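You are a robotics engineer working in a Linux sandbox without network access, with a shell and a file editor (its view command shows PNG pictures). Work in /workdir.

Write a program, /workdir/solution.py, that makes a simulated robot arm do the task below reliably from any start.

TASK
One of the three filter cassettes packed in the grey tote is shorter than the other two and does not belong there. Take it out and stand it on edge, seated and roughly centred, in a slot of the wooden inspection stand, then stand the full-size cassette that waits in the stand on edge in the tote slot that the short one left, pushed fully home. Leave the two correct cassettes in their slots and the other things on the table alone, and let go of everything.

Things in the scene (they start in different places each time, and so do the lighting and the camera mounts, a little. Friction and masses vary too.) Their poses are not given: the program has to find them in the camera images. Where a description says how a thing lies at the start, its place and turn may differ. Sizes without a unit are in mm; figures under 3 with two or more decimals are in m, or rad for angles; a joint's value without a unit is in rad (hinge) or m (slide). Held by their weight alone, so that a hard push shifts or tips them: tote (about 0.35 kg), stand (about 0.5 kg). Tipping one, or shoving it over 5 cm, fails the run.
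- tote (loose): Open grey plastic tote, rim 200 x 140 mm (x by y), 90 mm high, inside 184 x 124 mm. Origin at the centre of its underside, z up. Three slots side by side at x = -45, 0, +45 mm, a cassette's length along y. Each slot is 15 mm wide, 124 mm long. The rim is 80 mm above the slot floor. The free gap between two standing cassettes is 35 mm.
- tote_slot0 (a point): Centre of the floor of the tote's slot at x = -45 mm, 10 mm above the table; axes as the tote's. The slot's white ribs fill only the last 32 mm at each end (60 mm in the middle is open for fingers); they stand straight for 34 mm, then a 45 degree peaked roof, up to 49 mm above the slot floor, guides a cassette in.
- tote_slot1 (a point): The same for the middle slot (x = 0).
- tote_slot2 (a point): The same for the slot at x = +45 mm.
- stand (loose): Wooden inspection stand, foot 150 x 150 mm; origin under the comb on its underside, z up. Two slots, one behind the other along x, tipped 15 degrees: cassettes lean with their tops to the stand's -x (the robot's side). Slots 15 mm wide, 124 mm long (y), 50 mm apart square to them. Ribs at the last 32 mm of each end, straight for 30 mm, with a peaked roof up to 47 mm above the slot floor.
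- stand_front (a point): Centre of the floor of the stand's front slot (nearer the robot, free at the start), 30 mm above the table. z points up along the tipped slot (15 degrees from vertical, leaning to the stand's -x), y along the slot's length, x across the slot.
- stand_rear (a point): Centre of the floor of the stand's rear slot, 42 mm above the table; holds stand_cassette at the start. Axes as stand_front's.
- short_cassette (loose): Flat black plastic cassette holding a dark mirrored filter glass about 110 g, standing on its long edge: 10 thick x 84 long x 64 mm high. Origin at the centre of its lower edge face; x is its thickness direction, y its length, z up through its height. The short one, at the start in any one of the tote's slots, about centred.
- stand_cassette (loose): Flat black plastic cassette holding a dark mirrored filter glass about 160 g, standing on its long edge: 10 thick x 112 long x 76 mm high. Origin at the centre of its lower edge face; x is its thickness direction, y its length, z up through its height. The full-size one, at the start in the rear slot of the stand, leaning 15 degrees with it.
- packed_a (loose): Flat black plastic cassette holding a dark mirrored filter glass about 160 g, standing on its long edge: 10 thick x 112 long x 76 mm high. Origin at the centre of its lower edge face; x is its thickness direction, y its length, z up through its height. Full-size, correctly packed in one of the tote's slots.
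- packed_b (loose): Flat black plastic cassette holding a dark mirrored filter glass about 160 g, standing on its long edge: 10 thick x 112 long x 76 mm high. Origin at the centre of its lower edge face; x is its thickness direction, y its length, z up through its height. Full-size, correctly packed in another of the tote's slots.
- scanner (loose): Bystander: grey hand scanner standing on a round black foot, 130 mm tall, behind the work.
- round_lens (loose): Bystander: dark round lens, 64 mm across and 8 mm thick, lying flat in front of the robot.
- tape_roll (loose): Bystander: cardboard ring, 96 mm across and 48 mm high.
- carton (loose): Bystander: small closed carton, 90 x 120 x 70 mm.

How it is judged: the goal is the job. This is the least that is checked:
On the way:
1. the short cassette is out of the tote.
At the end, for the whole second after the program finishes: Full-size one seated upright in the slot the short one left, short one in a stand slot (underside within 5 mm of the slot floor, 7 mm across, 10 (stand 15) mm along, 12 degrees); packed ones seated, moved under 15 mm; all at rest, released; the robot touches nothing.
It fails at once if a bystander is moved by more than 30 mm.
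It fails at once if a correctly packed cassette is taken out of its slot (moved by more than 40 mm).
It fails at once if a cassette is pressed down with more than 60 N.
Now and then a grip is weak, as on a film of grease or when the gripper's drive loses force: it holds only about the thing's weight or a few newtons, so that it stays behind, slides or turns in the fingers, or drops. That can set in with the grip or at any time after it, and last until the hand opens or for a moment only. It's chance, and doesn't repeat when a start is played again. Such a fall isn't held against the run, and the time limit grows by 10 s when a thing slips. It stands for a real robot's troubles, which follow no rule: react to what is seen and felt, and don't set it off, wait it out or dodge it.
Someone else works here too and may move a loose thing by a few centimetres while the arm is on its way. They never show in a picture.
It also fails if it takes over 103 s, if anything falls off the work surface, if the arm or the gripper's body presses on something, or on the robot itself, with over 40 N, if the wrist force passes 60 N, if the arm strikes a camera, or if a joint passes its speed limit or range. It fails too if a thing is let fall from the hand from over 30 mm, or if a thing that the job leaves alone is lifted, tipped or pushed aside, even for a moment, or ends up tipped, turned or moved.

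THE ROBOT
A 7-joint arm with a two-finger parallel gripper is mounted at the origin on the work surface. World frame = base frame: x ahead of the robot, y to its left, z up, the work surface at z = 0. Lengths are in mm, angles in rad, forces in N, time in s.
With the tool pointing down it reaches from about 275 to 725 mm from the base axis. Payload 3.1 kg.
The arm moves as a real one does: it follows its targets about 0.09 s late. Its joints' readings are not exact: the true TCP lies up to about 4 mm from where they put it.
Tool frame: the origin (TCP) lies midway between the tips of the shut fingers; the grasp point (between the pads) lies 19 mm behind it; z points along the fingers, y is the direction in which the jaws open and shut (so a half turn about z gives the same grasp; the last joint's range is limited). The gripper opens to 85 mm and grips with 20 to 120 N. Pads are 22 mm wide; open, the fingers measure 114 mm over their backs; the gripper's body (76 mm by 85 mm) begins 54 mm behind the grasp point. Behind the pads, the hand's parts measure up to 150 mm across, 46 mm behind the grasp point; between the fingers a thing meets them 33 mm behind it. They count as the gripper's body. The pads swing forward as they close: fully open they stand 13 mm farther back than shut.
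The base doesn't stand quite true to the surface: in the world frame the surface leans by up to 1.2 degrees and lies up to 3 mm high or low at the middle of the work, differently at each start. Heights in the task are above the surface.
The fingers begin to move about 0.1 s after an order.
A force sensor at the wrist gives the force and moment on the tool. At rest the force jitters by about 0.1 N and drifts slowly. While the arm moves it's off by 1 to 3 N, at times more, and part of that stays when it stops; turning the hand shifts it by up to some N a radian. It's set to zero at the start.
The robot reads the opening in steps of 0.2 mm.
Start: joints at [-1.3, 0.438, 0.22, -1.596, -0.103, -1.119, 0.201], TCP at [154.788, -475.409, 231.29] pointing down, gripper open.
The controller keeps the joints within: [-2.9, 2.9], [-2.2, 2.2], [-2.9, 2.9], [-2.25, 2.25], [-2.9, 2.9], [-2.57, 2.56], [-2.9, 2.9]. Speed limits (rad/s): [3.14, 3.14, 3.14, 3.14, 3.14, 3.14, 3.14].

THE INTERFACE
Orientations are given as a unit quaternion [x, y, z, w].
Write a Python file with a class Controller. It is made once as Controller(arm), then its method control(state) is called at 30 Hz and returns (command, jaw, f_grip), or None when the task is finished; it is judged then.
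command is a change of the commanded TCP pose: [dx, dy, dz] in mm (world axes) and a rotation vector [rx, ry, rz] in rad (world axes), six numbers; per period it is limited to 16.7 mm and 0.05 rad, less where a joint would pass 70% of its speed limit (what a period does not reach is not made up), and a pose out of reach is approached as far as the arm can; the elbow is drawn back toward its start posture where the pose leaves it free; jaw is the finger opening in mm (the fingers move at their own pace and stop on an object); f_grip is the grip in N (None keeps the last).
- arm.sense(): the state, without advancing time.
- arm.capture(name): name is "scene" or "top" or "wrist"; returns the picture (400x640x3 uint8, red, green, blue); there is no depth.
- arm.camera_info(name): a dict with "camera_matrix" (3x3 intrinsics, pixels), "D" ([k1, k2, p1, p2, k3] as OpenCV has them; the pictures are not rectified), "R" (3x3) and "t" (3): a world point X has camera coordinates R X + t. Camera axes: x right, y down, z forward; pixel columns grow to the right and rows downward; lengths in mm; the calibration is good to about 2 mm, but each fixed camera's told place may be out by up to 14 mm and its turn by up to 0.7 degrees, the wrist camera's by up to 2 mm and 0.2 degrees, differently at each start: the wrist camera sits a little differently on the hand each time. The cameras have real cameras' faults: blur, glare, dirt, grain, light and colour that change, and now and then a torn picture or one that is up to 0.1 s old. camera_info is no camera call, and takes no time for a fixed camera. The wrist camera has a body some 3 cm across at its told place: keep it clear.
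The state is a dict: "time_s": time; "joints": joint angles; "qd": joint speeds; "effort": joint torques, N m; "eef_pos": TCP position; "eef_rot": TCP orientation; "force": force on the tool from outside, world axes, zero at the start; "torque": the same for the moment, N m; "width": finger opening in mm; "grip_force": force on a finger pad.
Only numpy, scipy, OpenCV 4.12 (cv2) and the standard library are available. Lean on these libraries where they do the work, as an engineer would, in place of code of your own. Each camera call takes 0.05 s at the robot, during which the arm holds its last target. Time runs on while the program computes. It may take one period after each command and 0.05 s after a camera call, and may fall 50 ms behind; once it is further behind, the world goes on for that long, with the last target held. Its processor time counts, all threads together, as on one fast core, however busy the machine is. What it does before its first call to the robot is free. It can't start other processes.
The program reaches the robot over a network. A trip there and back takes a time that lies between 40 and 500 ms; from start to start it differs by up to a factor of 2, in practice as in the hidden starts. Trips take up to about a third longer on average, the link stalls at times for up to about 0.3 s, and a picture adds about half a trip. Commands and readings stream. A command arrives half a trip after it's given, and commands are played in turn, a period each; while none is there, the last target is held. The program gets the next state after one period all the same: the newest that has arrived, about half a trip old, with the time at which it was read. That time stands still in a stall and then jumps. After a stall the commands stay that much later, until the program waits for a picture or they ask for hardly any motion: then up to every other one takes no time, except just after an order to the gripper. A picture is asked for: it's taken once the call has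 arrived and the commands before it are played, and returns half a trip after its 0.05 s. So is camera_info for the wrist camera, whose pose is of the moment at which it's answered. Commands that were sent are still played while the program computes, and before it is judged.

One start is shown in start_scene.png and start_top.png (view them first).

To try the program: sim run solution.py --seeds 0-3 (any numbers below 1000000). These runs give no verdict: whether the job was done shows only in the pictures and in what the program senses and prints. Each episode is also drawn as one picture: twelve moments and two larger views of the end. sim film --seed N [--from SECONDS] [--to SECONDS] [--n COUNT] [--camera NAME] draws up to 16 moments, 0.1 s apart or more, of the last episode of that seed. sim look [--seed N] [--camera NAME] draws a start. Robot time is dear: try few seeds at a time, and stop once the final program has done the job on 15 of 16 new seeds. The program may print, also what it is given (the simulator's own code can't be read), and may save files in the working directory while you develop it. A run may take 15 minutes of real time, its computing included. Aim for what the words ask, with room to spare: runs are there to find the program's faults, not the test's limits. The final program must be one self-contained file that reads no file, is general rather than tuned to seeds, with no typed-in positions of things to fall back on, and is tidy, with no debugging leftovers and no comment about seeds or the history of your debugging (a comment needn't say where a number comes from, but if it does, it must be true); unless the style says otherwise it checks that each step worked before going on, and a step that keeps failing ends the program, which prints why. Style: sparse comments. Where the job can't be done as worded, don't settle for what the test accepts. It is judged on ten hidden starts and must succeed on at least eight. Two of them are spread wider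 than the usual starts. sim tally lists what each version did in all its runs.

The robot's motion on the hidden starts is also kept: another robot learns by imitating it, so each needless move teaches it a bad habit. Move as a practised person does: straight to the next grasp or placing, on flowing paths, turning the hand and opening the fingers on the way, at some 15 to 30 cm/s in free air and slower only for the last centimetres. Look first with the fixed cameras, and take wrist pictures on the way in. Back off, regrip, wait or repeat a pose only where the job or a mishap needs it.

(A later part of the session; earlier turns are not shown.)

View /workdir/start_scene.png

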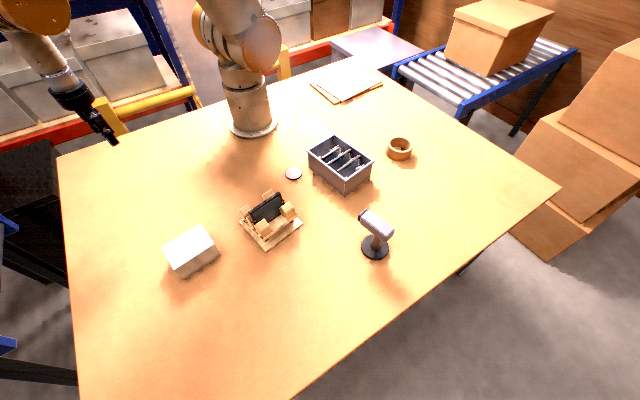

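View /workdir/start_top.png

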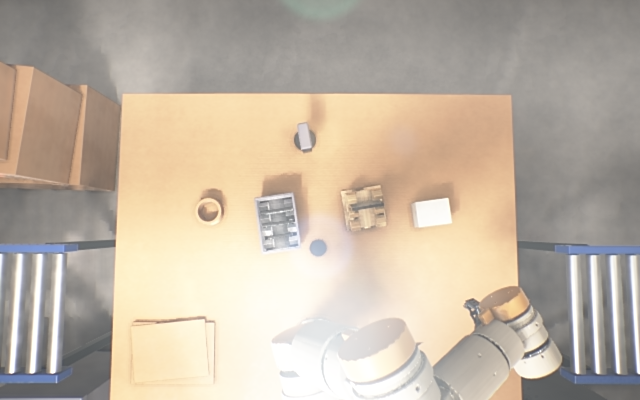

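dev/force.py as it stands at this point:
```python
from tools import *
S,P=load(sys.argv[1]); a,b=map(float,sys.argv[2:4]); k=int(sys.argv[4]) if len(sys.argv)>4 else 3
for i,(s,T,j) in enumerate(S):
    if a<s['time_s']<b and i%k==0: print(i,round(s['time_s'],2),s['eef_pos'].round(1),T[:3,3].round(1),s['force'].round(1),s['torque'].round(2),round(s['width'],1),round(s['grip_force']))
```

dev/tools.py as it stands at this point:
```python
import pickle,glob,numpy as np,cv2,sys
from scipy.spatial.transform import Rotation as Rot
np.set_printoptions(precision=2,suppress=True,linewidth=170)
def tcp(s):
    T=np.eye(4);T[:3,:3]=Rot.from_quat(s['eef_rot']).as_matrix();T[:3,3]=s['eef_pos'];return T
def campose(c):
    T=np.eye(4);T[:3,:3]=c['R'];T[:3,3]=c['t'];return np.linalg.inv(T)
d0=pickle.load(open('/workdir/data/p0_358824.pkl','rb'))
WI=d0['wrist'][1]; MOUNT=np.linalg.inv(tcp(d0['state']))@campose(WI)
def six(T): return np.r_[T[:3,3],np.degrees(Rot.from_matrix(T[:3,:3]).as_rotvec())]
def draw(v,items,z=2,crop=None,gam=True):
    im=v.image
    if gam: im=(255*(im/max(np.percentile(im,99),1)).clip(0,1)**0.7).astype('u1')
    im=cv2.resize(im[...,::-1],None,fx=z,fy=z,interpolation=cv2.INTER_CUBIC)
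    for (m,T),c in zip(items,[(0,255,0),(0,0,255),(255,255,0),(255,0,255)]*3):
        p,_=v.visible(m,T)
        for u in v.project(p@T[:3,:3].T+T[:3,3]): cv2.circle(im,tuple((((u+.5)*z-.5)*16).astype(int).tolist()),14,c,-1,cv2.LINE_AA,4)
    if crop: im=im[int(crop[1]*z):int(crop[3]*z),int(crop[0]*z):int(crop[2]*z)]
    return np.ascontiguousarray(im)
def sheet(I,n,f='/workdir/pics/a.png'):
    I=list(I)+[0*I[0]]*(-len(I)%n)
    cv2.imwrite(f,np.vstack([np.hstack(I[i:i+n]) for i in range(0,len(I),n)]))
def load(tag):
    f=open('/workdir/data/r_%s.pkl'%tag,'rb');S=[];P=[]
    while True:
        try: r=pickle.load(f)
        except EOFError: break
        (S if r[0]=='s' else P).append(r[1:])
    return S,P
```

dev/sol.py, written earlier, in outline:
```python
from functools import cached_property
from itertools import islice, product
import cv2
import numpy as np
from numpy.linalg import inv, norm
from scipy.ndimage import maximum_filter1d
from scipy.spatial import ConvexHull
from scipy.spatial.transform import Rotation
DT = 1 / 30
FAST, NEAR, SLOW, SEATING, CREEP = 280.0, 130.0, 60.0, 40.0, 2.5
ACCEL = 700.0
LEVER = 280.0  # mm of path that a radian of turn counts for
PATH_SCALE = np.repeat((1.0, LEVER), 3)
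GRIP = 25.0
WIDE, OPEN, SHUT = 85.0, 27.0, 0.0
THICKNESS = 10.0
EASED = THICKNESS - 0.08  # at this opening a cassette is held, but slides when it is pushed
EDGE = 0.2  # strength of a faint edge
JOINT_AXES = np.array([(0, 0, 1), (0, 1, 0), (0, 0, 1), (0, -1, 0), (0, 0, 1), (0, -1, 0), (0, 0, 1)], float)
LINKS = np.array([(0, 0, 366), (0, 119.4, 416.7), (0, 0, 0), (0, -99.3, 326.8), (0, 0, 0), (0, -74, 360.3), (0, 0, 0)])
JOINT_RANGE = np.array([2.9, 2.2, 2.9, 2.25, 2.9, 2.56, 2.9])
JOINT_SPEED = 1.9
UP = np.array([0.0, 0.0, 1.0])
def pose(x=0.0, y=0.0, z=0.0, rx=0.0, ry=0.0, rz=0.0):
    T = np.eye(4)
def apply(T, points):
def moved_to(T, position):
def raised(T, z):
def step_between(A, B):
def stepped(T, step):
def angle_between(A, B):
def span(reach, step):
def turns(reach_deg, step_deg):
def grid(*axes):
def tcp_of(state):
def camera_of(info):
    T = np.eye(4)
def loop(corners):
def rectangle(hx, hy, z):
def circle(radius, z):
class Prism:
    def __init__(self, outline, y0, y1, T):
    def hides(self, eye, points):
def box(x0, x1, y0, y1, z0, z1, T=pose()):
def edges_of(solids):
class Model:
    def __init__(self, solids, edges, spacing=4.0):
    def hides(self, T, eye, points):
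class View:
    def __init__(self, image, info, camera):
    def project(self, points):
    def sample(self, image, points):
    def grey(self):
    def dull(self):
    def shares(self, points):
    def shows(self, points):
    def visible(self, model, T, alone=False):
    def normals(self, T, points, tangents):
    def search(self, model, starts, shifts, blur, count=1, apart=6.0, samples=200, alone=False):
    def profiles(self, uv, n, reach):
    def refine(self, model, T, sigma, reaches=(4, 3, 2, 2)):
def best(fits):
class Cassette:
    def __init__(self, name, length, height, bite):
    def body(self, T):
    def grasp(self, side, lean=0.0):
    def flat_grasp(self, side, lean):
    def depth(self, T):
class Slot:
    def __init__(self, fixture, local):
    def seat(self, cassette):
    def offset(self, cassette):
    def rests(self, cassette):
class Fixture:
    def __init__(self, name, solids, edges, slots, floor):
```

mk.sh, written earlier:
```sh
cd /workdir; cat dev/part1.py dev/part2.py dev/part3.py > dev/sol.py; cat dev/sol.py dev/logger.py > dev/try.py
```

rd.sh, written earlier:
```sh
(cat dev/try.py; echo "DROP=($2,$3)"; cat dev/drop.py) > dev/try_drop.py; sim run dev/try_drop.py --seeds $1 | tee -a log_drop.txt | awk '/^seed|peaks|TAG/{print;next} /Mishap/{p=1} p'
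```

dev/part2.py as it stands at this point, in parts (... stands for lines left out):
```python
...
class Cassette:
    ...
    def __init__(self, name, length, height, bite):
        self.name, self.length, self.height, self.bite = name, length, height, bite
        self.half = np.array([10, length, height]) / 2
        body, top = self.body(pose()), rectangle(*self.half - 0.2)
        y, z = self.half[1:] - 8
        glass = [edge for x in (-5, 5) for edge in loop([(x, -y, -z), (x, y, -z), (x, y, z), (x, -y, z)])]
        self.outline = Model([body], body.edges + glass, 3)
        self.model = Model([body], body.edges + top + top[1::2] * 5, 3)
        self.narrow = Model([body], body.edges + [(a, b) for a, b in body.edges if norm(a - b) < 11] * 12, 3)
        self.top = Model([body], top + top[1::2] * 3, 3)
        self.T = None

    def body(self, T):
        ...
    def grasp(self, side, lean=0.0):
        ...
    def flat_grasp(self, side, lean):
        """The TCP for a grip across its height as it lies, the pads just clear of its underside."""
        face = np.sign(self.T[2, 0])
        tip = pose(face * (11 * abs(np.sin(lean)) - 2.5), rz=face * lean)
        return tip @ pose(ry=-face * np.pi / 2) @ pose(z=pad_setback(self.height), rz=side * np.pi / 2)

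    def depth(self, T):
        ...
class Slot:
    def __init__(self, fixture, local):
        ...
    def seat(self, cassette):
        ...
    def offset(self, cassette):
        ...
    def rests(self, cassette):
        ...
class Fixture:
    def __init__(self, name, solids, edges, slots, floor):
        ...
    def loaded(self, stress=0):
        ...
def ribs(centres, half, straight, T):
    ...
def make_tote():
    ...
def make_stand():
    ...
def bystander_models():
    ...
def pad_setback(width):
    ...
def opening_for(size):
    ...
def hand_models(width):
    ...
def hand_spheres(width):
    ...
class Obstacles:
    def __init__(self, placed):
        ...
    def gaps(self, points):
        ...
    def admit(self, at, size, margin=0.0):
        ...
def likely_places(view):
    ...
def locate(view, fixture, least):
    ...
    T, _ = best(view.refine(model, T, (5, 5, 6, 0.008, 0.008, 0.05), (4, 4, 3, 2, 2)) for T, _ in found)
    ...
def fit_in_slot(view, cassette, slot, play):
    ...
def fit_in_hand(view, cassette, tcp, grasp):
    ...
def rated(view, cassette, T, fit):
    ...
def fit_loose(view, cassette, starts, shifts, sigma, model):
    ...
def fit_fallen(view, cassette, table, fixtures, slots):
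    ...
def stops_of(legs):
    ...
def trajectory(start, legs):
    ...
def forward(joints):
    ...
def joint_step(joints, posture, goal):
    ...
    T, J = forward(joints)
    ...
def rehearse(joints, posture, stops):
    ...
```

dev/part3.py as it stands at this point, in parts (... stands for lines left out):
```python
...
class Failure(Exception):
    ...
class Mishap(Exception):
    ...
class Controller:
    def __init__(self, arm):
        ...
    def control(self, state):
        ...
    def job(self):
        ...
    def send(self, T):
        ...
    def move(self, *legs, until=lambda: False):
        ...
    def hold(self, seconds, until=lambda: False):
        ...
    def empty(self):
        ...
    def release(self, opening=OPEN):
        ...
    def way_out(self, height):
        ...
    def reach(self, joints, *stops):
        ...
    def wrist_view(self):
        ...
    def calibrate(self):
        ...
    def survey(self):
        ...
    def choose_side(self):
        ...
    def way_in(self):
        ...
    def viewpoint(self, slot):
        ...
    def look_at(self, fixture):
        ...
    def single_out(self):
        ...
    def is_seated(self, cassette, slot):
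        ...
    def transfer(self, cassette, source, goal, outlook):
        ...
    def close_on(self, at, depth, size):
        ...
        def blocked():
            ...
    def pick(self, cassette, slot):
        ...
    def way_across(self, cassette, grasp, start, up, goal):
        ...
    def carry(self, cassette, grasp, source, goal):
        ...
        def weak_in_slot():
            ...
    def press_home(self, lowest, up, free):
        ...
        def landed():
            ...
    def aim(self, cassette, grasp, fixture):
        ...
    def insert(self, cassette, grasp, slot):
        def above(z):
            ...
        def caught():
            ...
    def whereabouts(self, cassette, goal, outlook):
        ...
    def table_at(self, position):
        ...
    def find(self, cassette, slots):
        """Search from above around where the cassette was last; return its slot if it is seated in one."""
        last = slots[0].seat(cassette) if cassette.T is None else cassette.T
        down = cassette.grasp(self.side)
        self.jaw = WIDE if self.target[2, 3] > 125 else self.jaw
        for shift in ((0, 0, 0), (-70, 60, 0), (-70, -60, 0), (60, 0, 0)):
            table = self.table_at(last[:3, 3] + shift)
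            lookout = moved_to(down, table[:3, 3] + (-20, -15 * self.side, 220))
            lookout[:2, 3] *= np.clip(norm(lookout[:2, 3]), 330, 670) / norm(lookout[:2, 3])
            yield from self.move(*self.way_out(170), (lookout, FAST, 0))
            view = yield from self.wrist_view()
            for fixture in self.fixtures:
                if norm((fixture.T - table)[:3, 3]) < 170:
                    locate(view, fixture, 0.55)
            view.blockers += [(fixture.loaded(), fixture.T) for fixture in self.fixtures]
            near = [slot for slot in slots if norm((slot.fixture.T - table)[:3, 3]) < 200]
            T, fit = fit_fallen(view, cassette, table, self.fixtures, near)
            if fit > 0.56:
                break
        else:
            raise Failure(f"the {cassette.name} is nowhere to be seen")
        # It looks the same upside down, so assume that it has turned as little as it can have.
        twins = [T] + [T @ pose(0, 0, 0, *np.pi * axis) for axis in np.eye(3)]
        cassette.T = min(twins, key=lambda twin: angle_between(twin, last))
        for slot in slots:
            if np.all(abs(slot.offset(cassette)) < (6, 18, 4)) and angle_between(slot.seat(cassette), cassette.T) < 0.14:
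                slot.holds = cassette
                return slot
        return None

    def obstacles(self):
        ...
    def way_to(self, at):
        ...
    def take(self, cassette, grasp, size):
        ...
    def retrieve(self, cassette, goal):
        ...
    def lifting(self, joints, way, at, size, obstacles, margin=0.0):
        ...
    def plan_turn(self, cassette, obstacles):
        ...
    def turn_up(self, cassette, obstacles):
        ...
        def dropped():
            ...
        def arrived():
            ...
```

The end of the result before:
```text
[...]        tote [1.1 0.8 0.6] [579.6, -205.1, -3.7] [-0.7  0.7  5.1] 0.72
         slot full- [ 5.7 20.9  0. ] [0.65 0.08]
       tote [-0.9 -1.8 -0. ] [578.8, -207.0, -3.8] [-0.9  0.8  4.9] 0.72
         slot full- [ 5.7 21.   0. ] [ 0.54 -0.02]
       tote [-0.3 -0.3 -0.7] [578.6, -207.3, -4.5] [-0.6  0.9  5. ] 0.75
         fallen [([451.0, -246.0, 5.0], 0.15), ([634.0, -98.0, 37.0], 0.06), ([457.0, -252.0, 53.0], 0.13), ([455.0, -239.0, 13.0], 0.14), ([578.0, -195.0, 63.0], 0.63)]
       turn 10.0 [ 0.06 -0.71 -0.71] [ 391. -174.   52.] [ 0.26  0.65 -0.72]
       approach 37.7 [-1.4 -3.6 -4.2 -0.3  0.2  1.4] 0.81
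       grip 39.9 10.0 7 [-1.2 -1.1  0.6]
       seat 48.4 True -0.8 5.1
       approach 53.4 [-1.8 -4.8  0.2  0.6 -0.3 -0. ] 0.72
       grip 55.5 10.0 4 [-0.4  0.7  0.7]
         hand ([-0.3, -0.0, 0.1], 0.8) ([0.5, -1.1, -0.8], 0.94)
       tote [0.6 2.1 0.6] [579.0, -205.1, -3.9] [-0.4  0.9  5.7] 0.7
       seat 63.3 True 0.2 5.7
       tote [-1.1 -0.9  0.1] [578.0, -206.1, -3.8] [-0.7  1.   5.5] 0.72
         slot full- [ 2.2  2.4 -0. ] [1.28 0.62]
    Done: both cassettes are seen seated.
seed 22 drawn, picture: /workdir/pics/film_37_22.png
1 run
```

```bash
cd /workdir; cp data/r_343320.pkl data/r_d11.pkl; python3 dev/force.py d11 24.6 26 2; cat > dev/g.py <<'E'
from tools import *; from sol import *
S,P=load('d11')
for p in P[2:]:
    n,im,st,tick,Ts=p[0];print(st['time_s'],st['eef_pos'],S[tick-1][1][:3,3],S[min(tick+6,len(S)-1)][0]['eef_pos'],Ts['tote'][:3,3],Ts['stand'][:3,3])
E
python3 dev/g.py;  f=$(sim film --seed 17 --from 24.6 --to 25.44 --n 4 --camera wrist | awk '{print $2}'); cp $f pics/a.png
```

View /workdir/pics/a.png

```text
514 24.67 [487.5  64.9  20. ] [490.7  78.9  -2.3] [-0.1 -1.1  0.4] [-0.48  0.12 -0.01] 73.1 0
516 24.79 [489.3  67.3  15. ] [490.7  78.9  -2.3] [ 0.3 -1.3  0.7] [-0.49  0.1  -0.02] 73.1 0
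518 24.86 [489.4  69.8  11.5] [490.7  78.9  -2.3] [ 0.  -1.4  0.2] [-0.47  0.11 -0.03] 73.1 0
520 24.93 [489.5  72.2   8. ] [490.7  78.9  -2.3] [-0.3 -1.2  0.3] [-0.46  0.09 -0.05] 73.1 0
522 25.0 [489.9  74.8   4.2] [490.7  78.9  -2.3] [ 0.3 -1.1 -0.5] [-0.48  0.1  -0.02] 73.1 0
524 25.07 [490.1  77.    1. ] [490.7  78.9  -2.3] [ 0.2 -0.2 -0.2] [-0.48  0.09 -0.02] 73.1 0
526 25.13 [490.   78.8  -1.2] [490.7  78.9  -2.3] [-0.  -3.9  5. ] [-0.55  0.08 -0.03] 73.1 3
7.625 [559.32 193.76 150.84] [559.05 196.95 149.  ] [559.42 193.92 150.89] [558. 185.   0.] [ 508. -138.    0.]
16.1917 [490.97  23.85 220.12] [490.9   23.06 220.38] [490.96  23.23 220.1 ] [570.01 178.32   0.36] [ 520.01 -144.68    0.36]
23.2583 [481.74  35.23  62.28] [481.52  36.06  62.04] [481.47  35.45  62.26] [570.01 178.32   0.36] [ 523.94 -147.96   -4.43]
```

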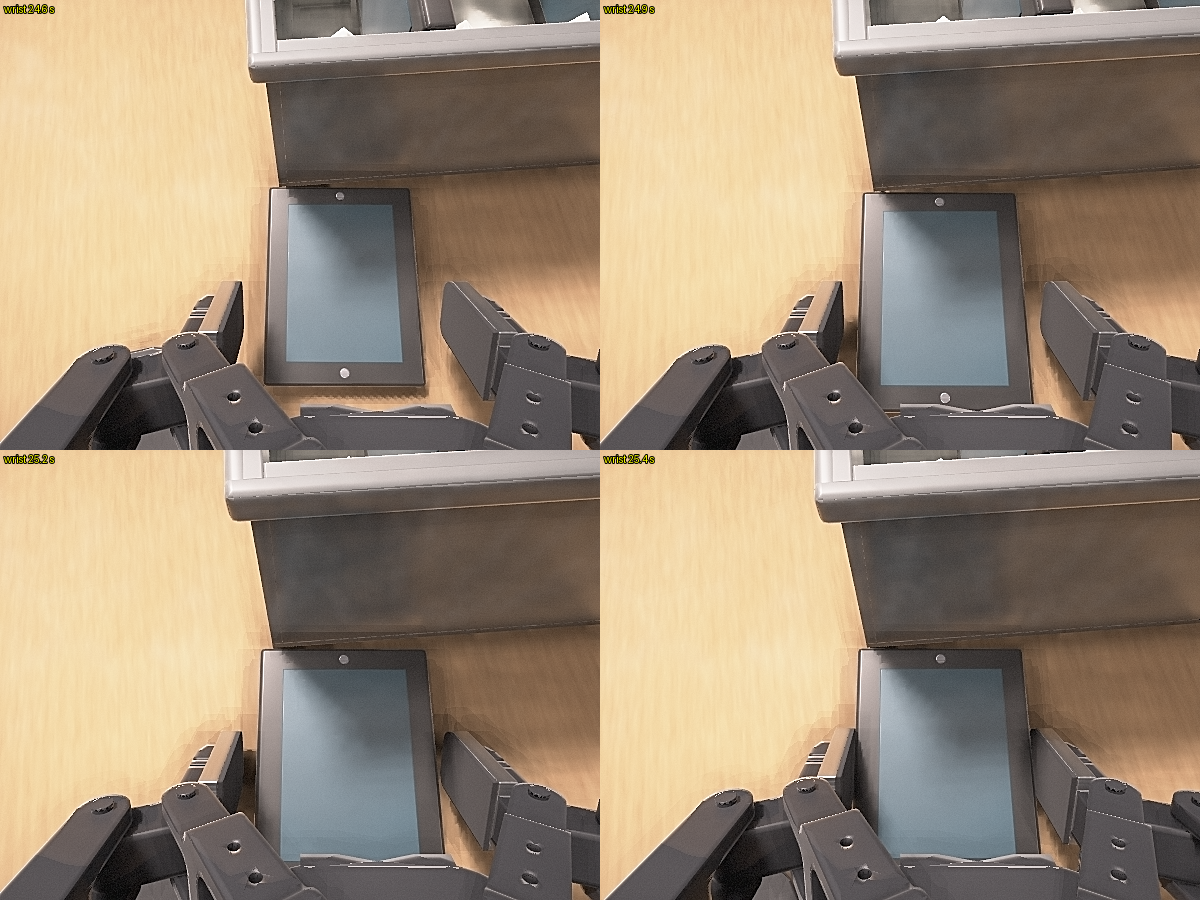

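```bash
cd /workdir; cat > dev/g.py <<'E'
from tools import *; from sol import *
c=Controller(None)
for tag,k,q,nm in (('d8',8,c.full,'full'),('d8',6,c.full,'full'),('d11',4,c.short,'short'),('d10',4,c.short,'short')):
    S,P=load(tag);(n,im,st,tick,Ts),info,mount,side=P[k];v=View(im,WI,tcp(st)@mount);b=q.body(pose());R=[]
    T0=Ts[nm].copy();T0[2,3]=2
    for my in (7.5,8,8.5,9,9.5):
      for mz in (7.5,8,8.5,9):
        y,z=q.half[1:]-(my,mz)
        m=Model([b],b.edges+[e for x in(-5,5) for e in loop([(x,-y,-z),(x,y,-z),(x,y,z),(x,-y,z)])],3)
        T,f=fit_loose(v,q,[T0],grid(span(10,2),span(10,2),span(6,2)),(3,3,3,.04,.015,.015),m);R.append((round(f,2),my,mz,round(float(T[2,3]),1)))
    print(tag,Ts['tote'][2,3].round(1),sorted(R)[::-1][:4],[r for r in R if r[1:3]==(8,8)])
E
python3 dev/g.py
```

```text
d8 -2.6 [(0.91, 8.5, 9, 4.5), (0.89, 8, 9, 4.6), (0.88, 9, 9, 4.3), (0.86, 8.5, 8.5, 4.0)] [(0.73, 8, 8, 4.1)]
d8 -3.5 [(0.87, 8.5, 9, 4.0), (0.84, 9, 9, 4.1), (0.84, 8, 9, 3.9), (0.83, 8.5, 8.5, 4.1)] [(0.71, 8, 8, 3.4)]
d11 0.4 [(0.82, 8, 8.5, 0.4), (0.78, 8, 8, -0.7), (0.76, 8.5, 8.5, 2.7), (0.76, 8.5, 8, 1.3)] [(0.78, 8, 8, -0.7)]
d10 1.5 [(0.91, 9, 9, 3.1), (0.9, 8.5, 9, 2.7), (0.86, 9.5, 9, 3.1), (0.83, 9, 8.5, 2.8)] [(0.7, 8, 8, -1.4)]
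```

```bash
cd /workdir; sed -i 's/y, z = self.half\[1:\] - 8/y, z = self.half[1:] - 9/; s/abs(np.sin(lean)) - 2.5)/abs(np.sin(lean)) - 1.5)/' dev/part2.py; sed -i 's/\[:3, 3\]) < 170:/[:3, 3]) < 120:/' dev/part3.py; sh dev/mk.sh; sh dev/rd.sh 17 0 0.1 -0.15; grep -v '#D$' dev/sol.py > solution.py; wc -l solution.py; awk 'length>120{print NR": "length}' solution.py; sed -n '/- the job/,$p' solution.py
```

```text
seed 17: ran (86.6 s, 4.03 s of it while the program computed)
  peaks (forces smoothed over 0.04 s; joint_speed as a share of its limit): {'wrist_N': 16.59, 'joint_speed': 0.53}
    TAG 343320
    Mishap with the short cassette: it left the fingers.
    12.8333 [511.   8. 183.]
         fallen [([487.0, -9.0, 5.0], 0.76), ([462.0, -21.0, 29.0], 0.17), ([489.0, -51.0, 45.0], 0.33), ([560.0, 106.0, 128.0], -0.03), ([484.0, -101.0, 76.0], 0.03)]
       turn 64 [ 0.13 -0.33 -0.93] [ 403. -239.   38.] [ 0.74  0.57 -0.36]
       approach 20.6 [ 2.1 -2.4 -1.5 -0.6 -0.2 -0.3] 0.92
       grip 22.7 63.6 3 [-0.3  1.3  3.3]
       seat 31.8 True 0.2 7.7
       turn 10.0 [-0.35  0.47 -0.81] [ 384. -253.   48.] [ 0.65  0.51 -0.56]
       approach 38.2 [-2.5  2.8 -4.4 -0.3 -0.1  0. ] 0.87
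       grip 40.5 9.4 30 [-0.4  0.5  3.5]
       seat 51.0 True -3.8 3.8
       approach 55.9 [-2.4  0.4 -3.9 -0.3  0.1  0.1] 0.86
       grip 58.3 10.0 2 [-0.4 -1.   0.9]
         hand ([0.5, 0.0, 0.1], 0.78) ([1.1, 1.0, -0.8], 0.88)
       stand [ 6.9 -3.8 -5.7] [526.6, -147.7, -3.5] [ 0.5 -0.4  3.2] 0.65
       seat 67.2 True -0.1 4.0
       stand [-0.5  1.1 -0.5] [526.1, -146.6, -4.0] [ 0.3 -0.3  3.3] 0.69
         slot short [-4.8 -0.2  0. ] [1.19 0.52]
         slot full- [-2.1 -1.9 -0. ] [1.3  0.48]
       grip 72.9 9.6 30 [ 0.3  0.5 -0.5]
         hand ([-0.3, -0.0, -0.0], 0.58) ([1.2, -0.4, 0.2], 0.75)
       tote [-0.8 -0.2 -0.7] [568.7, 178.3, 1.5] [ 0.6  0.1 -5. ] 0.68
       seat 81.7 True -0.9 4.9
       tote [ 0.  -0.1  0.1] [568.7, 178.2, 1.6] [ 0.5  0.1 -5.1] 0.68
         slot full- [ 0.8 -0.7 -0. ] [1.28 0.52]
    Done: both cassettes are seen seated.
seed 17 drawn, picture: /workdir/pics/film_38_17.png
1 run
1101 solution.py
855: 125
976: 121
1056: 122
1076: 124
# ---------------------------------------------------------------- the job

class Failure(Exception):
    """Ends the program."""


class Mishap(Exception):
    """Ends one try at moving a cassette."""


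class Controller:
    def __init__(self, arm):
        self.arm = arm
        self.tote, self.stand = self.fixtures = make_tote(), make_stand()
        self.short = Cassette("short cassette", 84, 64, bite=25)
        self.full = Cassette("full-size cassette", 112, 76, bite=32)
        for slot in self.tote.slots + self.stand.slots[1:]:
            slot.holds = self.full
        self.jaw = WIDE
        self.carried = None
        self.steps = self.job()

    def control(self, state):
        self.state = state
        if self.carried and 8.5 < state["width"] < 11:
            cassette, grasp = self.carried
            cassette.T = tcp_of(state) @ inv(grasp)
        try:
            return next(self.steps), self.jaw, GRIP
        except StopIteration:
            print("Done: both cassettes are seen seated.")
        except Failure as why:
            print(f"Giving up: {why}.")
        return None

    def job(self):
        self.calibrate()
        self.survey()
        self.choose_side()
        vacated = yield from self.single_out()
        front, rear = self.stand.slots
        yield from self.transfer(self.short, vacated, front, rear)
        rear.holds = None
        source = rear if self.is_seated(self.full, rear) else (yield from self.find(self.full, [rear]))
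        yield from self.transfer(self.full, source, vacated, vacated)

    # Moving

    def send(self, T):
        self.step, self.target = step_between(self.target, T), T
        return self.step

    def move(self, *legs, until=lambda: False):
        """Follow the legs; brake and return True if until() comes true on the way."""
        for T in trajectory(self.target, legs):
            if until():
                step = self.step
                for share in np.linspace(1, 0, 2 + int(norm(step[:3]) / 1.5))[1:-1]:
                    yield self.send(stepped(self.target, step * share))
                return True
            yield self.send(T)
        return False

    def hold(self, seconds, until=lambda: False):
        for _ in range(round(seconds / DT)):
            if until():
                return True
            yield self.send(self.target)
        return False

    def empty(self):
        return self.state["width"] < 6

    def release(self, opening=OPEN):
        self.jaw, self.carried = opening, None
        enough = min(self.state["width"] + 4, opening - 2)
        if not (yield from self.hold(3, lambda: self.state["width"] > enough)):
            raise Failure("the fingers do not open")

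    def way_out(self, height):
        """Legs that draw the open hand back along its fingers and up to this height."""
        back = self.target @ pose(z=-np.clip(140 - self.target[2, 3], 0, 85))
        return [(back, NEAR, 18), (raised(back, height), FAST, 40)][:1 + int(height > back[2, 3] + 5)]

    def reach(self, joints, *stops):
        """The joints after a move through these poses, or None if the arm cannot make it."""
        strain, joints = rehearse(joints, self.posture, list(stops))
        return joints if strain < 0.97 else None

    # Looking

    def wrist_view(self):
        yield from self.hold(0.4)
        image = self.arm.capture("wrist")
        self.state = self.arm.sense()
        self.target = tcp_of(self.state)
        self.view = View(image, self.lens, self.target @ self.mount)
        self.view.blockers.append((hand_models(self.state["width"])[1], self.target))
        return self.view

    def calibrate(self):
        """Correct the wrist camera's told place by where it sees the pads."""
        self.lens = self.arm.camera_info("wrist")
        self.state = self.arm.sense()
        self.target, self.posture = tcp_of(self.state), self.state["joints"]
        self.mount = inv(self.target) @ camera_of(self.lens)
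        pads = hand_models(self.state["width"])[0]
        for _ in range(3):
            view = View(self.arm.capture("wrist"), self.lens, self.mount)
            seen, _ = view.search(pads, [pose()], grid(span(5, 0.5), span(5, 0.5), [0]), 0.7)[0]
            seen, fit = view.refine(pads, seen, (2, 2, 1, 1e-4, 1e-4, 1e-4), (3, 2, 2))
            if fit > 0.6 and norm(seen[:3, 3]) < 4.5:
                self.mount = inv(seen) @ self.mount
                return
        print("The pads do not show clearly; using the wrist camera's told place.")

    def survey(self):
        for name in ("top", "scene", "top", "scene"):
            info = self.arm.camera_info(name)
            self.overview = view = View(self.arm.capture(name), info, camera_of(info))
            middle, shifts = likely_places(view)
            shifts = shifts[:3600]
            starts = [pose(*middle, rz=a) for a in turns(45, 5)]
            for fixture, stress in zip(self.fixtures, (1, 3)):
                model, nearby = fixture.loaded(stress), grid(span(8, 2), span(8, 2), [0])
                found = [view.search(model, [T @ pose(rz=a) for a in turns(6, 2)], nearby, 0.5, samples=600)[0]
                         for T, _ in view.search(model, starts, shifts, 0.6, 5, 70)]
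                fixture.T, score = best(found)
                rival = max((s for T, s in found if norm((T - fixture.T)[:3, 3]) > 50), default=0.0)
                if score < max(1.2 * rival, 0.15):
                    break
                shifts = shifts[norm(middle + shifts - fixture.T[:3, 3], axis=1) > 140]
            else:
                return
        raise Failure("the fixed cameras do not show the tote and the stand")

    def choose_side(self):
        """Of the two half turns of the hand, take the nearer unless it strains the arm."""
        strains = {}
        for side in (-1, 1):
            self.side = side
            tote, stand = (f.slots[0].seat(self.full) @ self.full.grasp(side) for f in self.fixtures)
            stops = stops_of(self.way_in()) + [tote] * 12 + [raised(tote, 180)] + [stand @ pose(z=-120)] * 8 + [stand]
            strains[side], _ = rehearse(self.posture, self.posture, stops)
            if strains[side] < 0.97:
                return
        self.side = min(strains, key=strains.get)

    def way_in(self):
        over = self.viewpoint(self.tote.slots[1])
        high = pose(z=40) @ over
        begin, end = (np.arctan2(T[1, 0], T[0, 0]) for T in (self.target, over))
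        midway = moved_to(pose(rz=(end - begin) / 2) @ self.target, (self.target + high)[:3, 3] / 2)
        midway[:2, 3] *= max(1.0, 380 / norm(midway[:2, 3]))
        return (midway, FAST, 200), (high, FAST, 60), (over, FAST, 0)

    def viewpoint(self, slot):
        rise = 95 if slot.fixture is self.tote else 77
        return slot.seat(self.full) @ pose(0, -12 * self.side, rise) @ self.full.grasp(self.side)

    def look_at(self, fixture):
        for least in (0.55, 0.5, 0.42):
            view = yield from self.wrist_view()
            if locate(view, fixture, least):
                return view
        raise Failure(f"the wrist camera does not show the {fixture.name}")

    def single_out(self):
        """Go to the tote and return the slot that holds the short cassette."""
        tote, stand, rough = self.tote, self.stand, self.tote.T
        self.jaw = OPEN
        yield from self.move(*self.way_in())
        view = yield from self.look_at(tote)
        # The table's lean and the fixed camera's error hold for the stand too, unless the tote was moved.
        self.overview_error = (tote.T - rough)[:3, 3]
        moved = norm(self.overview_error[:2]) > 28
        if moved:
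            self.overview_error[:2] = 0
        stand.T = stepped(stand.T, np.r_[self.overview_error, np.cross(UP, tote.T[:3, 2])])
        shortness = np.zeros(3)
        for aside in (15, -15, 5) if moved else (0, 15, -15):
            if aside:
                yield from self.move((self.viewpoint(tote.slots[1]) @ pose(y=aside), NEAR, 0))
                view = yield from self.look_at(tote)
            fits = [[fit_in_slot(view, c, slot, 7) for c in (self.short, self.full)] for slot in tote.slots]
            shortness += [short[2] - full[2] for short, full in fits]
            _, second, first = np.argsort(shortness)
            if shortness[first] > max(0.1, shortness[second] + 0.35):
                self.short.T = fits[first][0][0]
                return tote.slots[first]
        raise Failure("no cassette in the tote is clearly the short one")

    def is_seated(self, cassette, slot):
        T, fit, ends = fit_in_slot(self.view, cassette, slot, 22)
        if ends > 0.15 and fit > 0.8:
            cassette.T, slot.holds = T, cassette
        return slot.holds is cassette

    # Handling

    def transfer(self, cassette, source, goal, outlook):
        """Bring the cassette to the goal slot, and check it there from above the outlook slot."""
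        for _ in range(5):
            try:
                if source:
                    grasp = yield from self.pick(cassette, source)
                else:
                    grasp = yield from self.retrieve(cassette, goal)
                yield from self.carry(cassette, grasp, source, goal)
                yield from self.insert(cassette, grasp, goal)
            except Mishap as why:
                print(f"Mishap with the {cassette.name}: {why}.")
            yield from self.release(max(self.jaw, OPEN))
            source = yield from self.whereabouts(cassette, goal, outlook)
            if source is goal and abs(goal.offset(cassette)[1]) < 8:
                return
        raise Failure(f"the {cassette.name} would not go to its slot")

    def close_on(self, at, depth, size):
        """Go in along the fingers, slowly for the last depth, and grip a thing of this size."""
        free, opening = self.state["force"], self.jaw

        def blocked():
            return (free - self.state["force"]) @ at[:3, 2] > 14 and self.state["width"] > size + 4

        entry = at @ pose(z=-depth - 25)
        if not (yield from self.move((entry, FAST, 18), (at @ pose(z=-depth), NEAR, 0), (at, SLOW, 0), until=blocked)):
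            self.jaw = SHUT
            yield from self.hold(2.5, lambda: blocked() or self.state["width"] < size + 1)
        if abs(self.state["width"] - size) > 4:
            self.jaw = opening
            yield from self.hold(0.2)
            yield from self.move((entry, NEAR, 0))
            raise Mishap("the fingers did not close on it")

    def pick(self, cassette, slot):
        across, along, _ = slot.offset(cassette)
        grasp = cassette.grasp(self.side)
        slot.holds = None
        yield from self.close_on(slot.seat(cassette) @ pose(np.clip(across, -1, 1), along) @ grasp, cassette.bite, THICKNESS)
        return grasp

    def way_across(self, cassette, grasp, start, up, goal):
        """Legs that lift the cassette along up and end with it over the goal slot."""
        over = goal.seat(cassette) @ pose(z=103)
        height = goal.fixture.T[2, 3] + 140 + cassette.height - cassette.bite
        return [(pose(*35 * up) @ start, NEAR, 0), (raised(pose(*125 * up) @ start, height), FAST, 45),
                (raised(over @ pose(z=22) @ grasp, height), FAST, 30), (over @ grasp, NEAR, 0)]

    def carry(self, cassette, grasp, source, goal):
        start, since = self.target, self.state["time_s"]
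        self.carried = cassette, grasp
        up = UP - start[2, 1] * start[:3, 1]

        def weak_in_slot():
            weak = self.state["grip_force"] < 0.65 * GRIP and self.state["time_s"] > since + 0.1
            return weak and source and norm(np.cross((self.target - start)[:3, 3], up)) < 1

        legs = self.way_across(cassette, grasp, start, up / norm(up), goal)
        if (yield from self.move(*legs, until=lambda: self.empty() or weak_in_slot())):
            if self.empty():
                raise Mishap("it left the fingers")
            self.jaw = EASED
            if norm((self.target - start)[:3, 3]) > 12:
                yield from self.move((pose(*12 * up) @ start, NEAR, 0))
            raise Mishap("the grip went weak")

    def press_home(self, lowest, up, free):
        """Creep down with the eased grip until the floor is felt."""
        def landed():
            return (self.state["force"] - free) @ up > 4 or self.state["grip_force"] < 0.5

        yield from self.move((lowest, CREEP, 0), until=landed)

    def aim(self, cassette, grasp, fixture):
        """Measure the fixture and the grasp in one picture, and return the grasp."""
        for least in (0.55, 0.5, 0.42):
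            view = yield from self.wrist_view()
            if self.empty():
                raise Mishap("it left the fingers")
            held, fit = fit_in_hand(view, cassette, self.target, grasp)
            view.blockers.append((cassette.model, held))
            if locate(view, fixture, least) and fit > least - 0.08:
                return inv(held) @ self.target
        raise Failure(f"the wrist camera does not show the {cassette.name} over the {fixture.name}")

    def insert(self, cassette, grasp, slot):
        def above(z):
            return slot.seat(cassette) @ pose(z=z) @ grasp

        def caught():
            return norm(self.state["force"] - free) > 15 and slot.offset(cassette)[2] > 30

        for _ in range(3):
            grasp = yield from self.aim(cassette, grasp, slot.fixture)
            self.carried = cassette, grasp
            up, free = slot.seat(cassette)[:3, 2], self.state["force"]
            # Forces are felt too late to stop on, so the grip is eased as soon as the ribs guide the cassette.
            for step in self.move((above(85), NEAR, 8), (above(40), NEAR, 0), (above(2.5), SEATING, 0),
                                  until=lambda: caught() or self.empty()):
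                if (self.target - above(29))[:3, 3] @ up < 0:
                    self.jaw = EASED
                yield step
            if self.empty():
                raise Mishap("it left the fingers")
            if norm((self.target - above(0))[:3, 3]) < 3:
                yield from self.press_home(above(-7), up, free)
                return
            self.jaw = SHUT
            yield from self.move((above(103), NEAR, 0))
        raise Failure(f"the {cassette.name} keeps catching on the {slot.fixture.name}")

    # Recovering a dropped cassette

    def whereabouts(self, cassette, goal, outlook):
        """See where the cassette is now; return its slot if it is seated in one."""
        free = [slot for fixture in self.fixtures for slot in fixture.slots if not slot.holds]
        slot = min(free, key=lambda s: norm(s.offset(cassette)[:2]))
        if norm(slot.offset(cassette)[:2]) < 25:
            yield from self.move(*self.way_out(0), (self.viewpoint(outlook if slot is goal else slot), FAST, 0))
            for _ in range(2):
                slot.holds = cassette
                yield from self.look_at(slot.fixture)
                slot.holds = None
                if self.is_seated(cassette, slot):
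                    return slot
        return (yield from self.find(cassette, free))

    def table_at(self, position):
        """The table's frame under a position, from the fixtures' poses."""
        weights = np.array([1 / (norm(f.T[:2, 3] - position[:2]) + 30) for f in self.fixtures])
        mean = np.average([f.T for f in self.fixtures], axis=0, weights=weights)
        z = mean[2, 3] - (position[:2] - mean[:2, 3]) @ mean[:2, 2]
        return pose(*position[:2], z, *np.cross(UP, mean[:3, 2]))

    def find(self, cassette, slots):
        """Search from above around where the cassette was last; return its slot if it is seated in one."""
        last = slots[0].seat(cassette) if cassette.T is None else cassette.T
        down = cassette.grasp(self.side)
        self.jaw = WIDE if self.target[2, 3] > 125 else self.jaw
        for shift in ((0, 0, 0), (-70, 60, 0), (-70, -60, 0), (60, 0, 0)):
            table = self.table_at(last[:3, 3] + shift)
            lookout = moved_to(down, table[:3, 3] + (-20, -15 * self.side, 220))
            lookout[:2, 3] *= np.clip(norm(lookout[:2, 3]), 330, 670) / norm(lookout[:2, 3])
            yield from self.move(*self.way_out(170), (lookout, FAST, 0))
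            view = yield from self.wrist_view()
            for fixture in self.fixtures:
                if norm((fixture.T - table)[:3, 3]) < 120:
                    locate(view, fixture, 0.55)
            view.blockers += [(fixture.loaded(), fixture.T) for fixture in self.fixtures]
            near = [slot for slot in slots if norm((slot.fixture.T - table)[:3, 3]) < 200]
            T, fit = fit_fallen(view, cassette, table, self.fixtures, near)
            if fit > 0.56:
                break
        else:
            raise Failure(f"the {cassette.name} is nowhere to be seen")
        # It looks the same upside down, so assume that it has turned as little as it can have.
        twins = [T] + [T @ pose(0, 0, 0, *np.pi * axis) for axis in np.eye(3)]
        cassette.T = min(twins, key=lambda twin: angle_between(twin, last))
        for slot in slots:
            if np.all(abs(slot.offset(cassette)) < (6, 18, 4)) and angle_between(slot.seat(cassette), cassette.T) < 0.14:
                slot.holds = cassette
                return slot
        return None

    def obstacles(self):
        """The fixtures as they are now, and the bystanders as the first picture showed them."""
        placed = [(fixture.loaded(), fixture.T) for fixture in self.fixtures]
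        middle, shifts = likely_places(self.overview)
        shifts = shifts[:len(shifts) // 2]
        for fixture in self.fixtures:
            shifts = shifts[norm(middle + shifts - fixture.T[:3, 3], axis=1) > 105]
        for i, (outline, room) in enumerate(bystander_models()):
            starts = [pose(*middle, rz=a) for a in turns(0 if i else 90, 7.5)]
            T, _ = self.overview.search(outline, starts, shifts, 0.6, samples=60)[0]
            shifts = shifts[norm(middle + shifts - T[:3, 3], axis=1) > 75]
            placed.append((room, pose(*self.overview_error) @ T))
        return Obstacles(placed)

    def way_to(self, at):
        entry = at @ pose(z=-75)
        return self.way_out(165) + [(raised(entry @ pose(z=-25), 165), FAST, 30), (entry, NEAR, 0)]

    def take(self, cassette, grasp, size):
        """Bring the hand before a loose cassette, correct that one's pose from there, and grip it."""
        if size == THICKNESS:
            model, sigma, rise = cassette.narrow, (2, 1, 1, 0.01, 0.01, 0.01), 0
        else:
            model, sigma, rise = cassette.outline, (3, 3, 3, 0.04, 0.015, 0.015), 4
        for step in self.move(*self.way_to(cassette.T @ grasp)):
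            if self.target[2, 3] > 125:
                self.jaw = opening_for(size)
            yield step
        for _ in range(2):
            view = yield from self.wrist_view()
            view.blockers += [(fixture.loaded(), fixture.T) for fixture in self.fixtures]
            shifts = grid(span(10, 2), span(10, 2), span(rise, 2))
            T, fit = fit_loose(view, cassette, [cassette.T], shifts, sigma, model)
            if fit > 0.45:
                # A cassette that seems to lie nearly flat does lie flat.
                tilt = np.cross(T[:3, 0] * np.sign(T[2, 0]), self.table_at(T[:3, 3])[:3, 2])
                cassette.T = stepped(T, np.r_[0, 0, 0, tilt]) if norm(tilt) < 0.06 else T
                yield from self.close_on(cassette.T @ grasp, 35, size)
                return
        raise Mishap("it is not where it was")

    def retrieve(self, cassette, goal):
        """Right a cassette that is not seated in a slot as far as needed, grip it, and return the grasp."""
        obstacles = self.obstacles()
        for _ in range(3):
            for side, lean in product((-1, 1), (0, 0.2, -0.2)):
                T, grasp = cassette.T @ pose(rz=(side - self.side) * np.pi / 2), cassette.grasp(self.side, lean)
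                at = T @ grasp
                if obstacles.admit(at, THICKNESS):
                    across = self.way_across(cassette, grasp, at, UP, goal)
                    if self.reach(self.state["joints"], *stops_of(self.way_to(at)), at, *stops_of(across)) is not None:
                        cassette.T = T
                        yield from self.take(cassette, grasp, THICKNESS)
                        return grasp
            yield from self.turn_up(cassette, obstacles)
        raise Failure(f"the {cassette.name} stands where the hand cannot grip it")

    def lifting(self, joints, way, at, size, obstacles, margin=0.0):
        """The joints after going this way to a grip and lifting, or None if that is blocked or out of reach."""
        if obstacles.admit(at, size, margin):
            return self.reach(joints, *stops_of(way), at, raised(at, 200))
        return None

    def plan_turn(self, cassette, obstacles):
        """A grasp, its size, and where to set the hand down: a lying cassette goes on end, any other on edge."""
        lying = abs(cassette.T[2, 0]) > 0.5
        corner_grasps = [cassette.grasp(side, lean) for lean in np.radians((45, -45, 55, -55)) for side in (-1, 1)]
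        if lying:
            options = [(cassette.flat_grasp(side, lean), pose(rx=np.sign(lean) * np.pi / 2), 0)
                       for lean in np.radians((45, -45, 33, -33, 22, -22)) for side in (-1, 1)]
        else:
            options = [(flip @ grasp, flip, cost) for flip, cost in ((pose(), 0), (pose(rx=np.pi), 2000))
                       for grasp in corner_grasps]
        size = cassette.height if lying else THICKNESS
        spots = grid(np.arange(310, 680, 30), span(420, 30), [10])
        spots = spots[(obstacles.gaps(spots) > (55 if lying else cassette.length / 2 + 12)) & (norm(spots, axis=1) < 660)]
        tables = [self.table_at(spot) for spot in spots[np.argsort(norm(spots - cassette.T[:3, 3], axis=1))[:60]]]
        plans = []
        for grasp, attitude, cost in options:
            at = cassette.T @ grasp
            joints = self.lifting(self.state["joints"], self.way_to(at), at, size, obstacles)
            if joints is None:
                continue
            stances = [pose(z=cassette.depth(attitude), rz=a) @ attitude @ grasp for a in turns(172.5, 15)]
            for down in (table @ stance for table in tables for stance in stances):
                turn = angle_between(at, down)
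                if turn < 2.5 and all(330 < norm(apply(T, (0, 0, -360))[:2]) < 700 for T in (down, (at + down) / 2)):
                    effort = cost + norm((down - at)[:3, 3]) + LEVER * (turn + np.arccos(-down[2, 2]))
                    plans.append((effort, grasp, joints, down))
        plans = (plan for plan in sorted(plans, key=lambda plan: plan[0]) if obstacles.admit(plan[3], size, 12))
        for _, grasp, joints, down in islice(plans, 150):
            back = down @ pose(z=-85)
            joints = self.reach(joints, raised(down, 200), down, back, raised(back, 165))
            regrips = (down @ inv(grasp) @ corner for corner in corner_grasps)
            if joints is not None and (not lying or any(
                    self.lifting(joints, self.way_to(at)[-2:], at, THICKNESS, obstacles, 8) is not None for at in regrips)):
                return grasp, size, down
        raise Failure(f"the {cassette.name} lies where the hand cannot right it")

    def turn_up(self, cassette, obstacles):
        grasp, size, down = self.plan_turn(cassette, obstacles)
        yield from self.take(cassette, grasp, size)

        def dropped():
            if self.state["width"] > size - 4:
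                cassette.T = tcp_of(self.state) @ inv(grasp)
            return self.state["width"] <= size - 4

        def arrived():
            return dropped() or norm(self.state["eef_pos"] - self.target[:3, 3]) < 3

        if not (yield from self.move((pose(z=20) @ self.target, SLOW, 0), (raised(self.target, 200), FAST, 40),
                                     (raised(down, 200), FAST, 40), (pose(z=25) @ down, NEAR, 0),
                                     (pose(z=6) @ down, SEATING, 0), until=dropped)):
            yield from self.hold(1.5, arrived)
        if dropped():
            raise Mishap("it left the fingers")
        self.jaw = EASED if size == THICKNESS else size - 0.4
        yield from self.press_home(pose(z=-7) @ down, UP, self.state["force"])
        cassette.T = down @ inv(grasp)
        yield from self.release(opening_for(size))
```

```bash
cd /workdir; python3 - <<'E'
s=open('dev/part3.py').read()
def rep(a,b):
    global s
    assert s.count(a)==1,(a,s.count(a)); s=s.replace(a,b)
rep('''        self.carried = None
        self.steps''','''        self.state = self.target = self.step = self.posture = self.side = None
        self.lens = self.mount = self.view = self.overview = self.overview_error = None
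        self.carried = None
        self.steps''')
rep('''        source = rear if self.is_seated(self.full, rear) else (yield from self.find(self.full, [rear]))
''','''        source = rear
        if not self.is_seated(self.full, rear, expected=True):
            source = yield from self.find(self.full, [rear])
''')
rep('''    def is_seated(self, cassette, slot):
        T, fit, ends = fit_in_slot(self.view, cassette, slot, 22)
        if ends > 0.15 and fit > 0.8:
''','''    def is_seated(self, cassette, slot, expected):
        T, fit, ends = fit_in_slot(self.view, cassette, slot, 14 if expected else 22)
        least_ends, least_fit = (0.08, 0.6) if expected else (0.18, 0.85)
        if ends > least_ends and fit > least_fit:
''')
rep("        for _ in range(5):\n            try:","        for _ in range(5):\n            felt_home = False\n            try:")
rep("                yield from self.insert(","                felt_home = yield from self.insert(")
rep("self.whereabouts(cassette, goal, outlook)","self.whereabouts(cassette, goal, outlook, felt_home)")
rep("def whereabouts(self, cassette, goal, outlook)","def whereabouts(self, cassette, goal, outlook, felt_home)")
rep("self.is_seated(cassette, slot):","self.is_seated(cassette, slot, felt_home):")
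rep('''    def release(self, opening=OPEN):''','''    def arrived(self):
        return norm(self.state["eef_pos"] - self.target[:3, 3]) < 3

    def release(self, opening):''')
rep('''        def arrived():
            return dropped() or norm(self.state["eef_pos"] - self.target[:3, 3]) < 3

''','')
rep("self.hold(1.5, arrived)","self.hold(1.5, lambda: dropped() or self.arrived())")
i=s.index("        if (yield from self.move(*legs, until=lambda: self.empty() or weak"); j=s.index("    def aim(")
s=s[:i]+'''        if not (yield from self.move(*legs, until=lambda: self.empty() or weak_in_slot())):
            return
        # If the fingers have risen past its top, they may only go back down with the cassette between them.
        if norm((self.target - start)[:3, 3]) > cassette.bite - 3:
            yield from self.hold(1.5, lambda: self.empty() or self.arrived())
        if self.empty():
            raise Mishap("it left the fingers")
        self.jaw = EASED
        if norm((self.target - start)[:3, 3]) > 6:
            yield from self.move((pose(*5 * up) @ start, SLOW, 0), until=self.empty)
        raise Mishap("the grip went weak")

    def press_home(self, home, up, free):
        """Creep down with the eased grip; return whether the floor was felt about where it should be."""
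        def felt():
            return (self.state["force"] - free) @ up > 4

        yield from self.move((pose(*-7 * up) @ home, CREEP, 0), until=lambda: felt() or self.state["grip_force"] < 0.5)
        print('   seat', round(self.state['time_s'], 1), felt(), round((self.state['eef_pos'] - home[:3, 3]) @ up, 1), round(self.state['grip_force'], 1)) #D
        return felt() and (self.state["eef_pos"] - home[:3, 3]) @ up < 5

'''+s[j:]
rep('''        def caught():
            return norm(self.state["force"] - free) > 15 and slot.offset(cassette)[2] > 30
''','''        def amiss():
            caught, weakened = norm(self.state["force"] - free) > 15, self.state["grip_force"] < 0.6 * grip
            return self.empty() or (caught or weakened) and slot.offset(cassette)[2] > 38
''')
rep('''            up, free = slot.seat(cassette)[:3, 2], self.state["force"]''','''            up, free, grip = slot.seat(cassette)[:3, 2], self.state["force"], self.state["grip_force"]''')
rep("(above(2.5), SEATING, 0),\n                                  until=lambda: caught() or self.empty()):","(above(2.5), SEATING, 0), until=amiss):")
rep('''                yield from self.press_home(above(-7), up, free)
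                return
''','''                return (yield from self.press_home(above(0), up, free))
''')
rep('keeps catching on the {slot.fixture.name}','keeps catching or slipping on its way into the {slot.fixture.name}')
rep("self.press_home(pose(z=-7) @ down,","self.press_home(down,")
rep("        yield from self.close_on(slot.seat(cassette) @ pose(np.clip(across, -1, 1), along) @ grasp, cassette.bite, THICKNESS)","        at = slot.seat(cassette) @ pose(np.clip(across, -1, 1), along) @ grasp\n        yield from self.close_on(at, cassette.bite, THICKNESS)")
rep("        spots = spots[(obstacles.gaps(spots) > (55 if lying else cassette.length / 2 + 12)) & (norm(spots, axis=1) < 660)]","        room = 55 if lying else cassette.length / 2 + 12\n        spots = spots[(obstacles.gaps(spots) > room) & (norm(spots, axis=1) < 660)]")
rep('''            regrips = (down @ inv(grasp) @ corner for corner in corner_grasps)
            if joints is not None and (not lying or any(
                    self.lifting(joints, self.way_to(at)[-2:], at, THICKNESS, obstacles, 8) is not None for at in regrips)):
''','''            regrips = (self.lifting(joints, self.way_to(at)[-2:], at, THICKNESS, obstacles, 8)
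                       for at in down @ inv(grasp) @ np.array(corner_grasps))
            if joints is not None and (not lying or any(regrip is not None for regrip in regrips)):
''')
rep('''            if np.all(abs(slot.offset(cassette)) < (6, 18, 4)) and angle_between(slot.seat(cassette), cassette.T) < 0.14:
''','''            upright = angle_between(slot.seat(cassette), cassette.T) < 0.14
            if upright and np.all(abs(slot.offset(cassette)) < (6, 18, 4)):
''')
rep("            stops = stops_of(self.way_in()) + [tote] * 12","            # Repeated poses stand for the pauses in which the elbow drifts back.\n            stops = stops_of(self.way_in()) + [tote] * 12")
rep('''        return [(back, NEAR, 18), (raised(back, height), FAST, 40)][:1 + int(height > back[2, 3] + 5)]
''','''        legs = [(back, NEAR, 18)]
        if height > back[2, 3] + 5:
            legs.append((raised(back, height), FAST, 40))
        return legs
''')
rep("def way_out(self, height):","def way_out(self, height=0.0):"); rep("self.way_out(0)","self.way_out()")
# whereabouts belongs to the normal flow
rep("    # Recovering a dropped cassette\n\n",""); rep("    def table_at(","    # Recovering a dropped cassette\n\n    def table_at(")
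open('dev/part3.py','w').write(s)
E
sh dev/mk.sh; grep -v '#D$' dev/sol.py > solution.py; awk 'length>120{print NR": "length}' solution.py; grep -n "print(" solution.py; sim run solution.py --seeds 100-103
```

```text
648:            print("Done: both cassettes are seen seated.")
650:            print(f"Giving up: {why}.")
740:        print("The pads do not show clearly; using the wrist camera's told place.")
840:                print(f"Mishap with the {cassette.name}: {why}.")
seed 100: ran (34.57 s, 1.85 s of it while the program computed)
  peaks (forces smoothed over 0.04 s; joint_speed as a share of its limit): {'wrist_N': 19.07, 'joint_speed': 0.33}
  printed:
    Done: both cassettes are seen seated.
seed 101: ran (33.4 s, 1.78 s of it while the program computed)
  peaks (forces smoothed over 0.04 s; joint_speed as a share of its limit): {'wrist_N': 11.48, 'joint_speed': 0.31}
  printed:
    Done: both cassettes are seen seated.
seed 102: ran (42.29 s, 2.28 s of it while the program computed)
  peaks (forces smoothed over 0.04 s; joint_speed as a share of its limit): {'wrist_N': 11.48, 'joint_speed': 0.3}
  printed:
    Mishap with the short cassette: the grip went weak.
    Done: both cassettes are seen seated.
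seed 103: ran (36.52 s, 1.75 s of it while the program computed)
  peaks (forces smoothed over 0.04 s; joint_speed as a share of its limit): {'wrist_N': 11.64, 'joint_speed': 0.31}
  printed:
    Done: both cassettes are seen seated.
seed 100 drawn, picture: /workdir/pics/film_42_100.png
seed 101 drawn, picture: /workdir/pics/film_42_101.png
seed 102 drawn, picture: /workdir/pics/film_42_102.png
seed 103 drawn, picture: /workdir/pics/film_42_103.png
4 run
```

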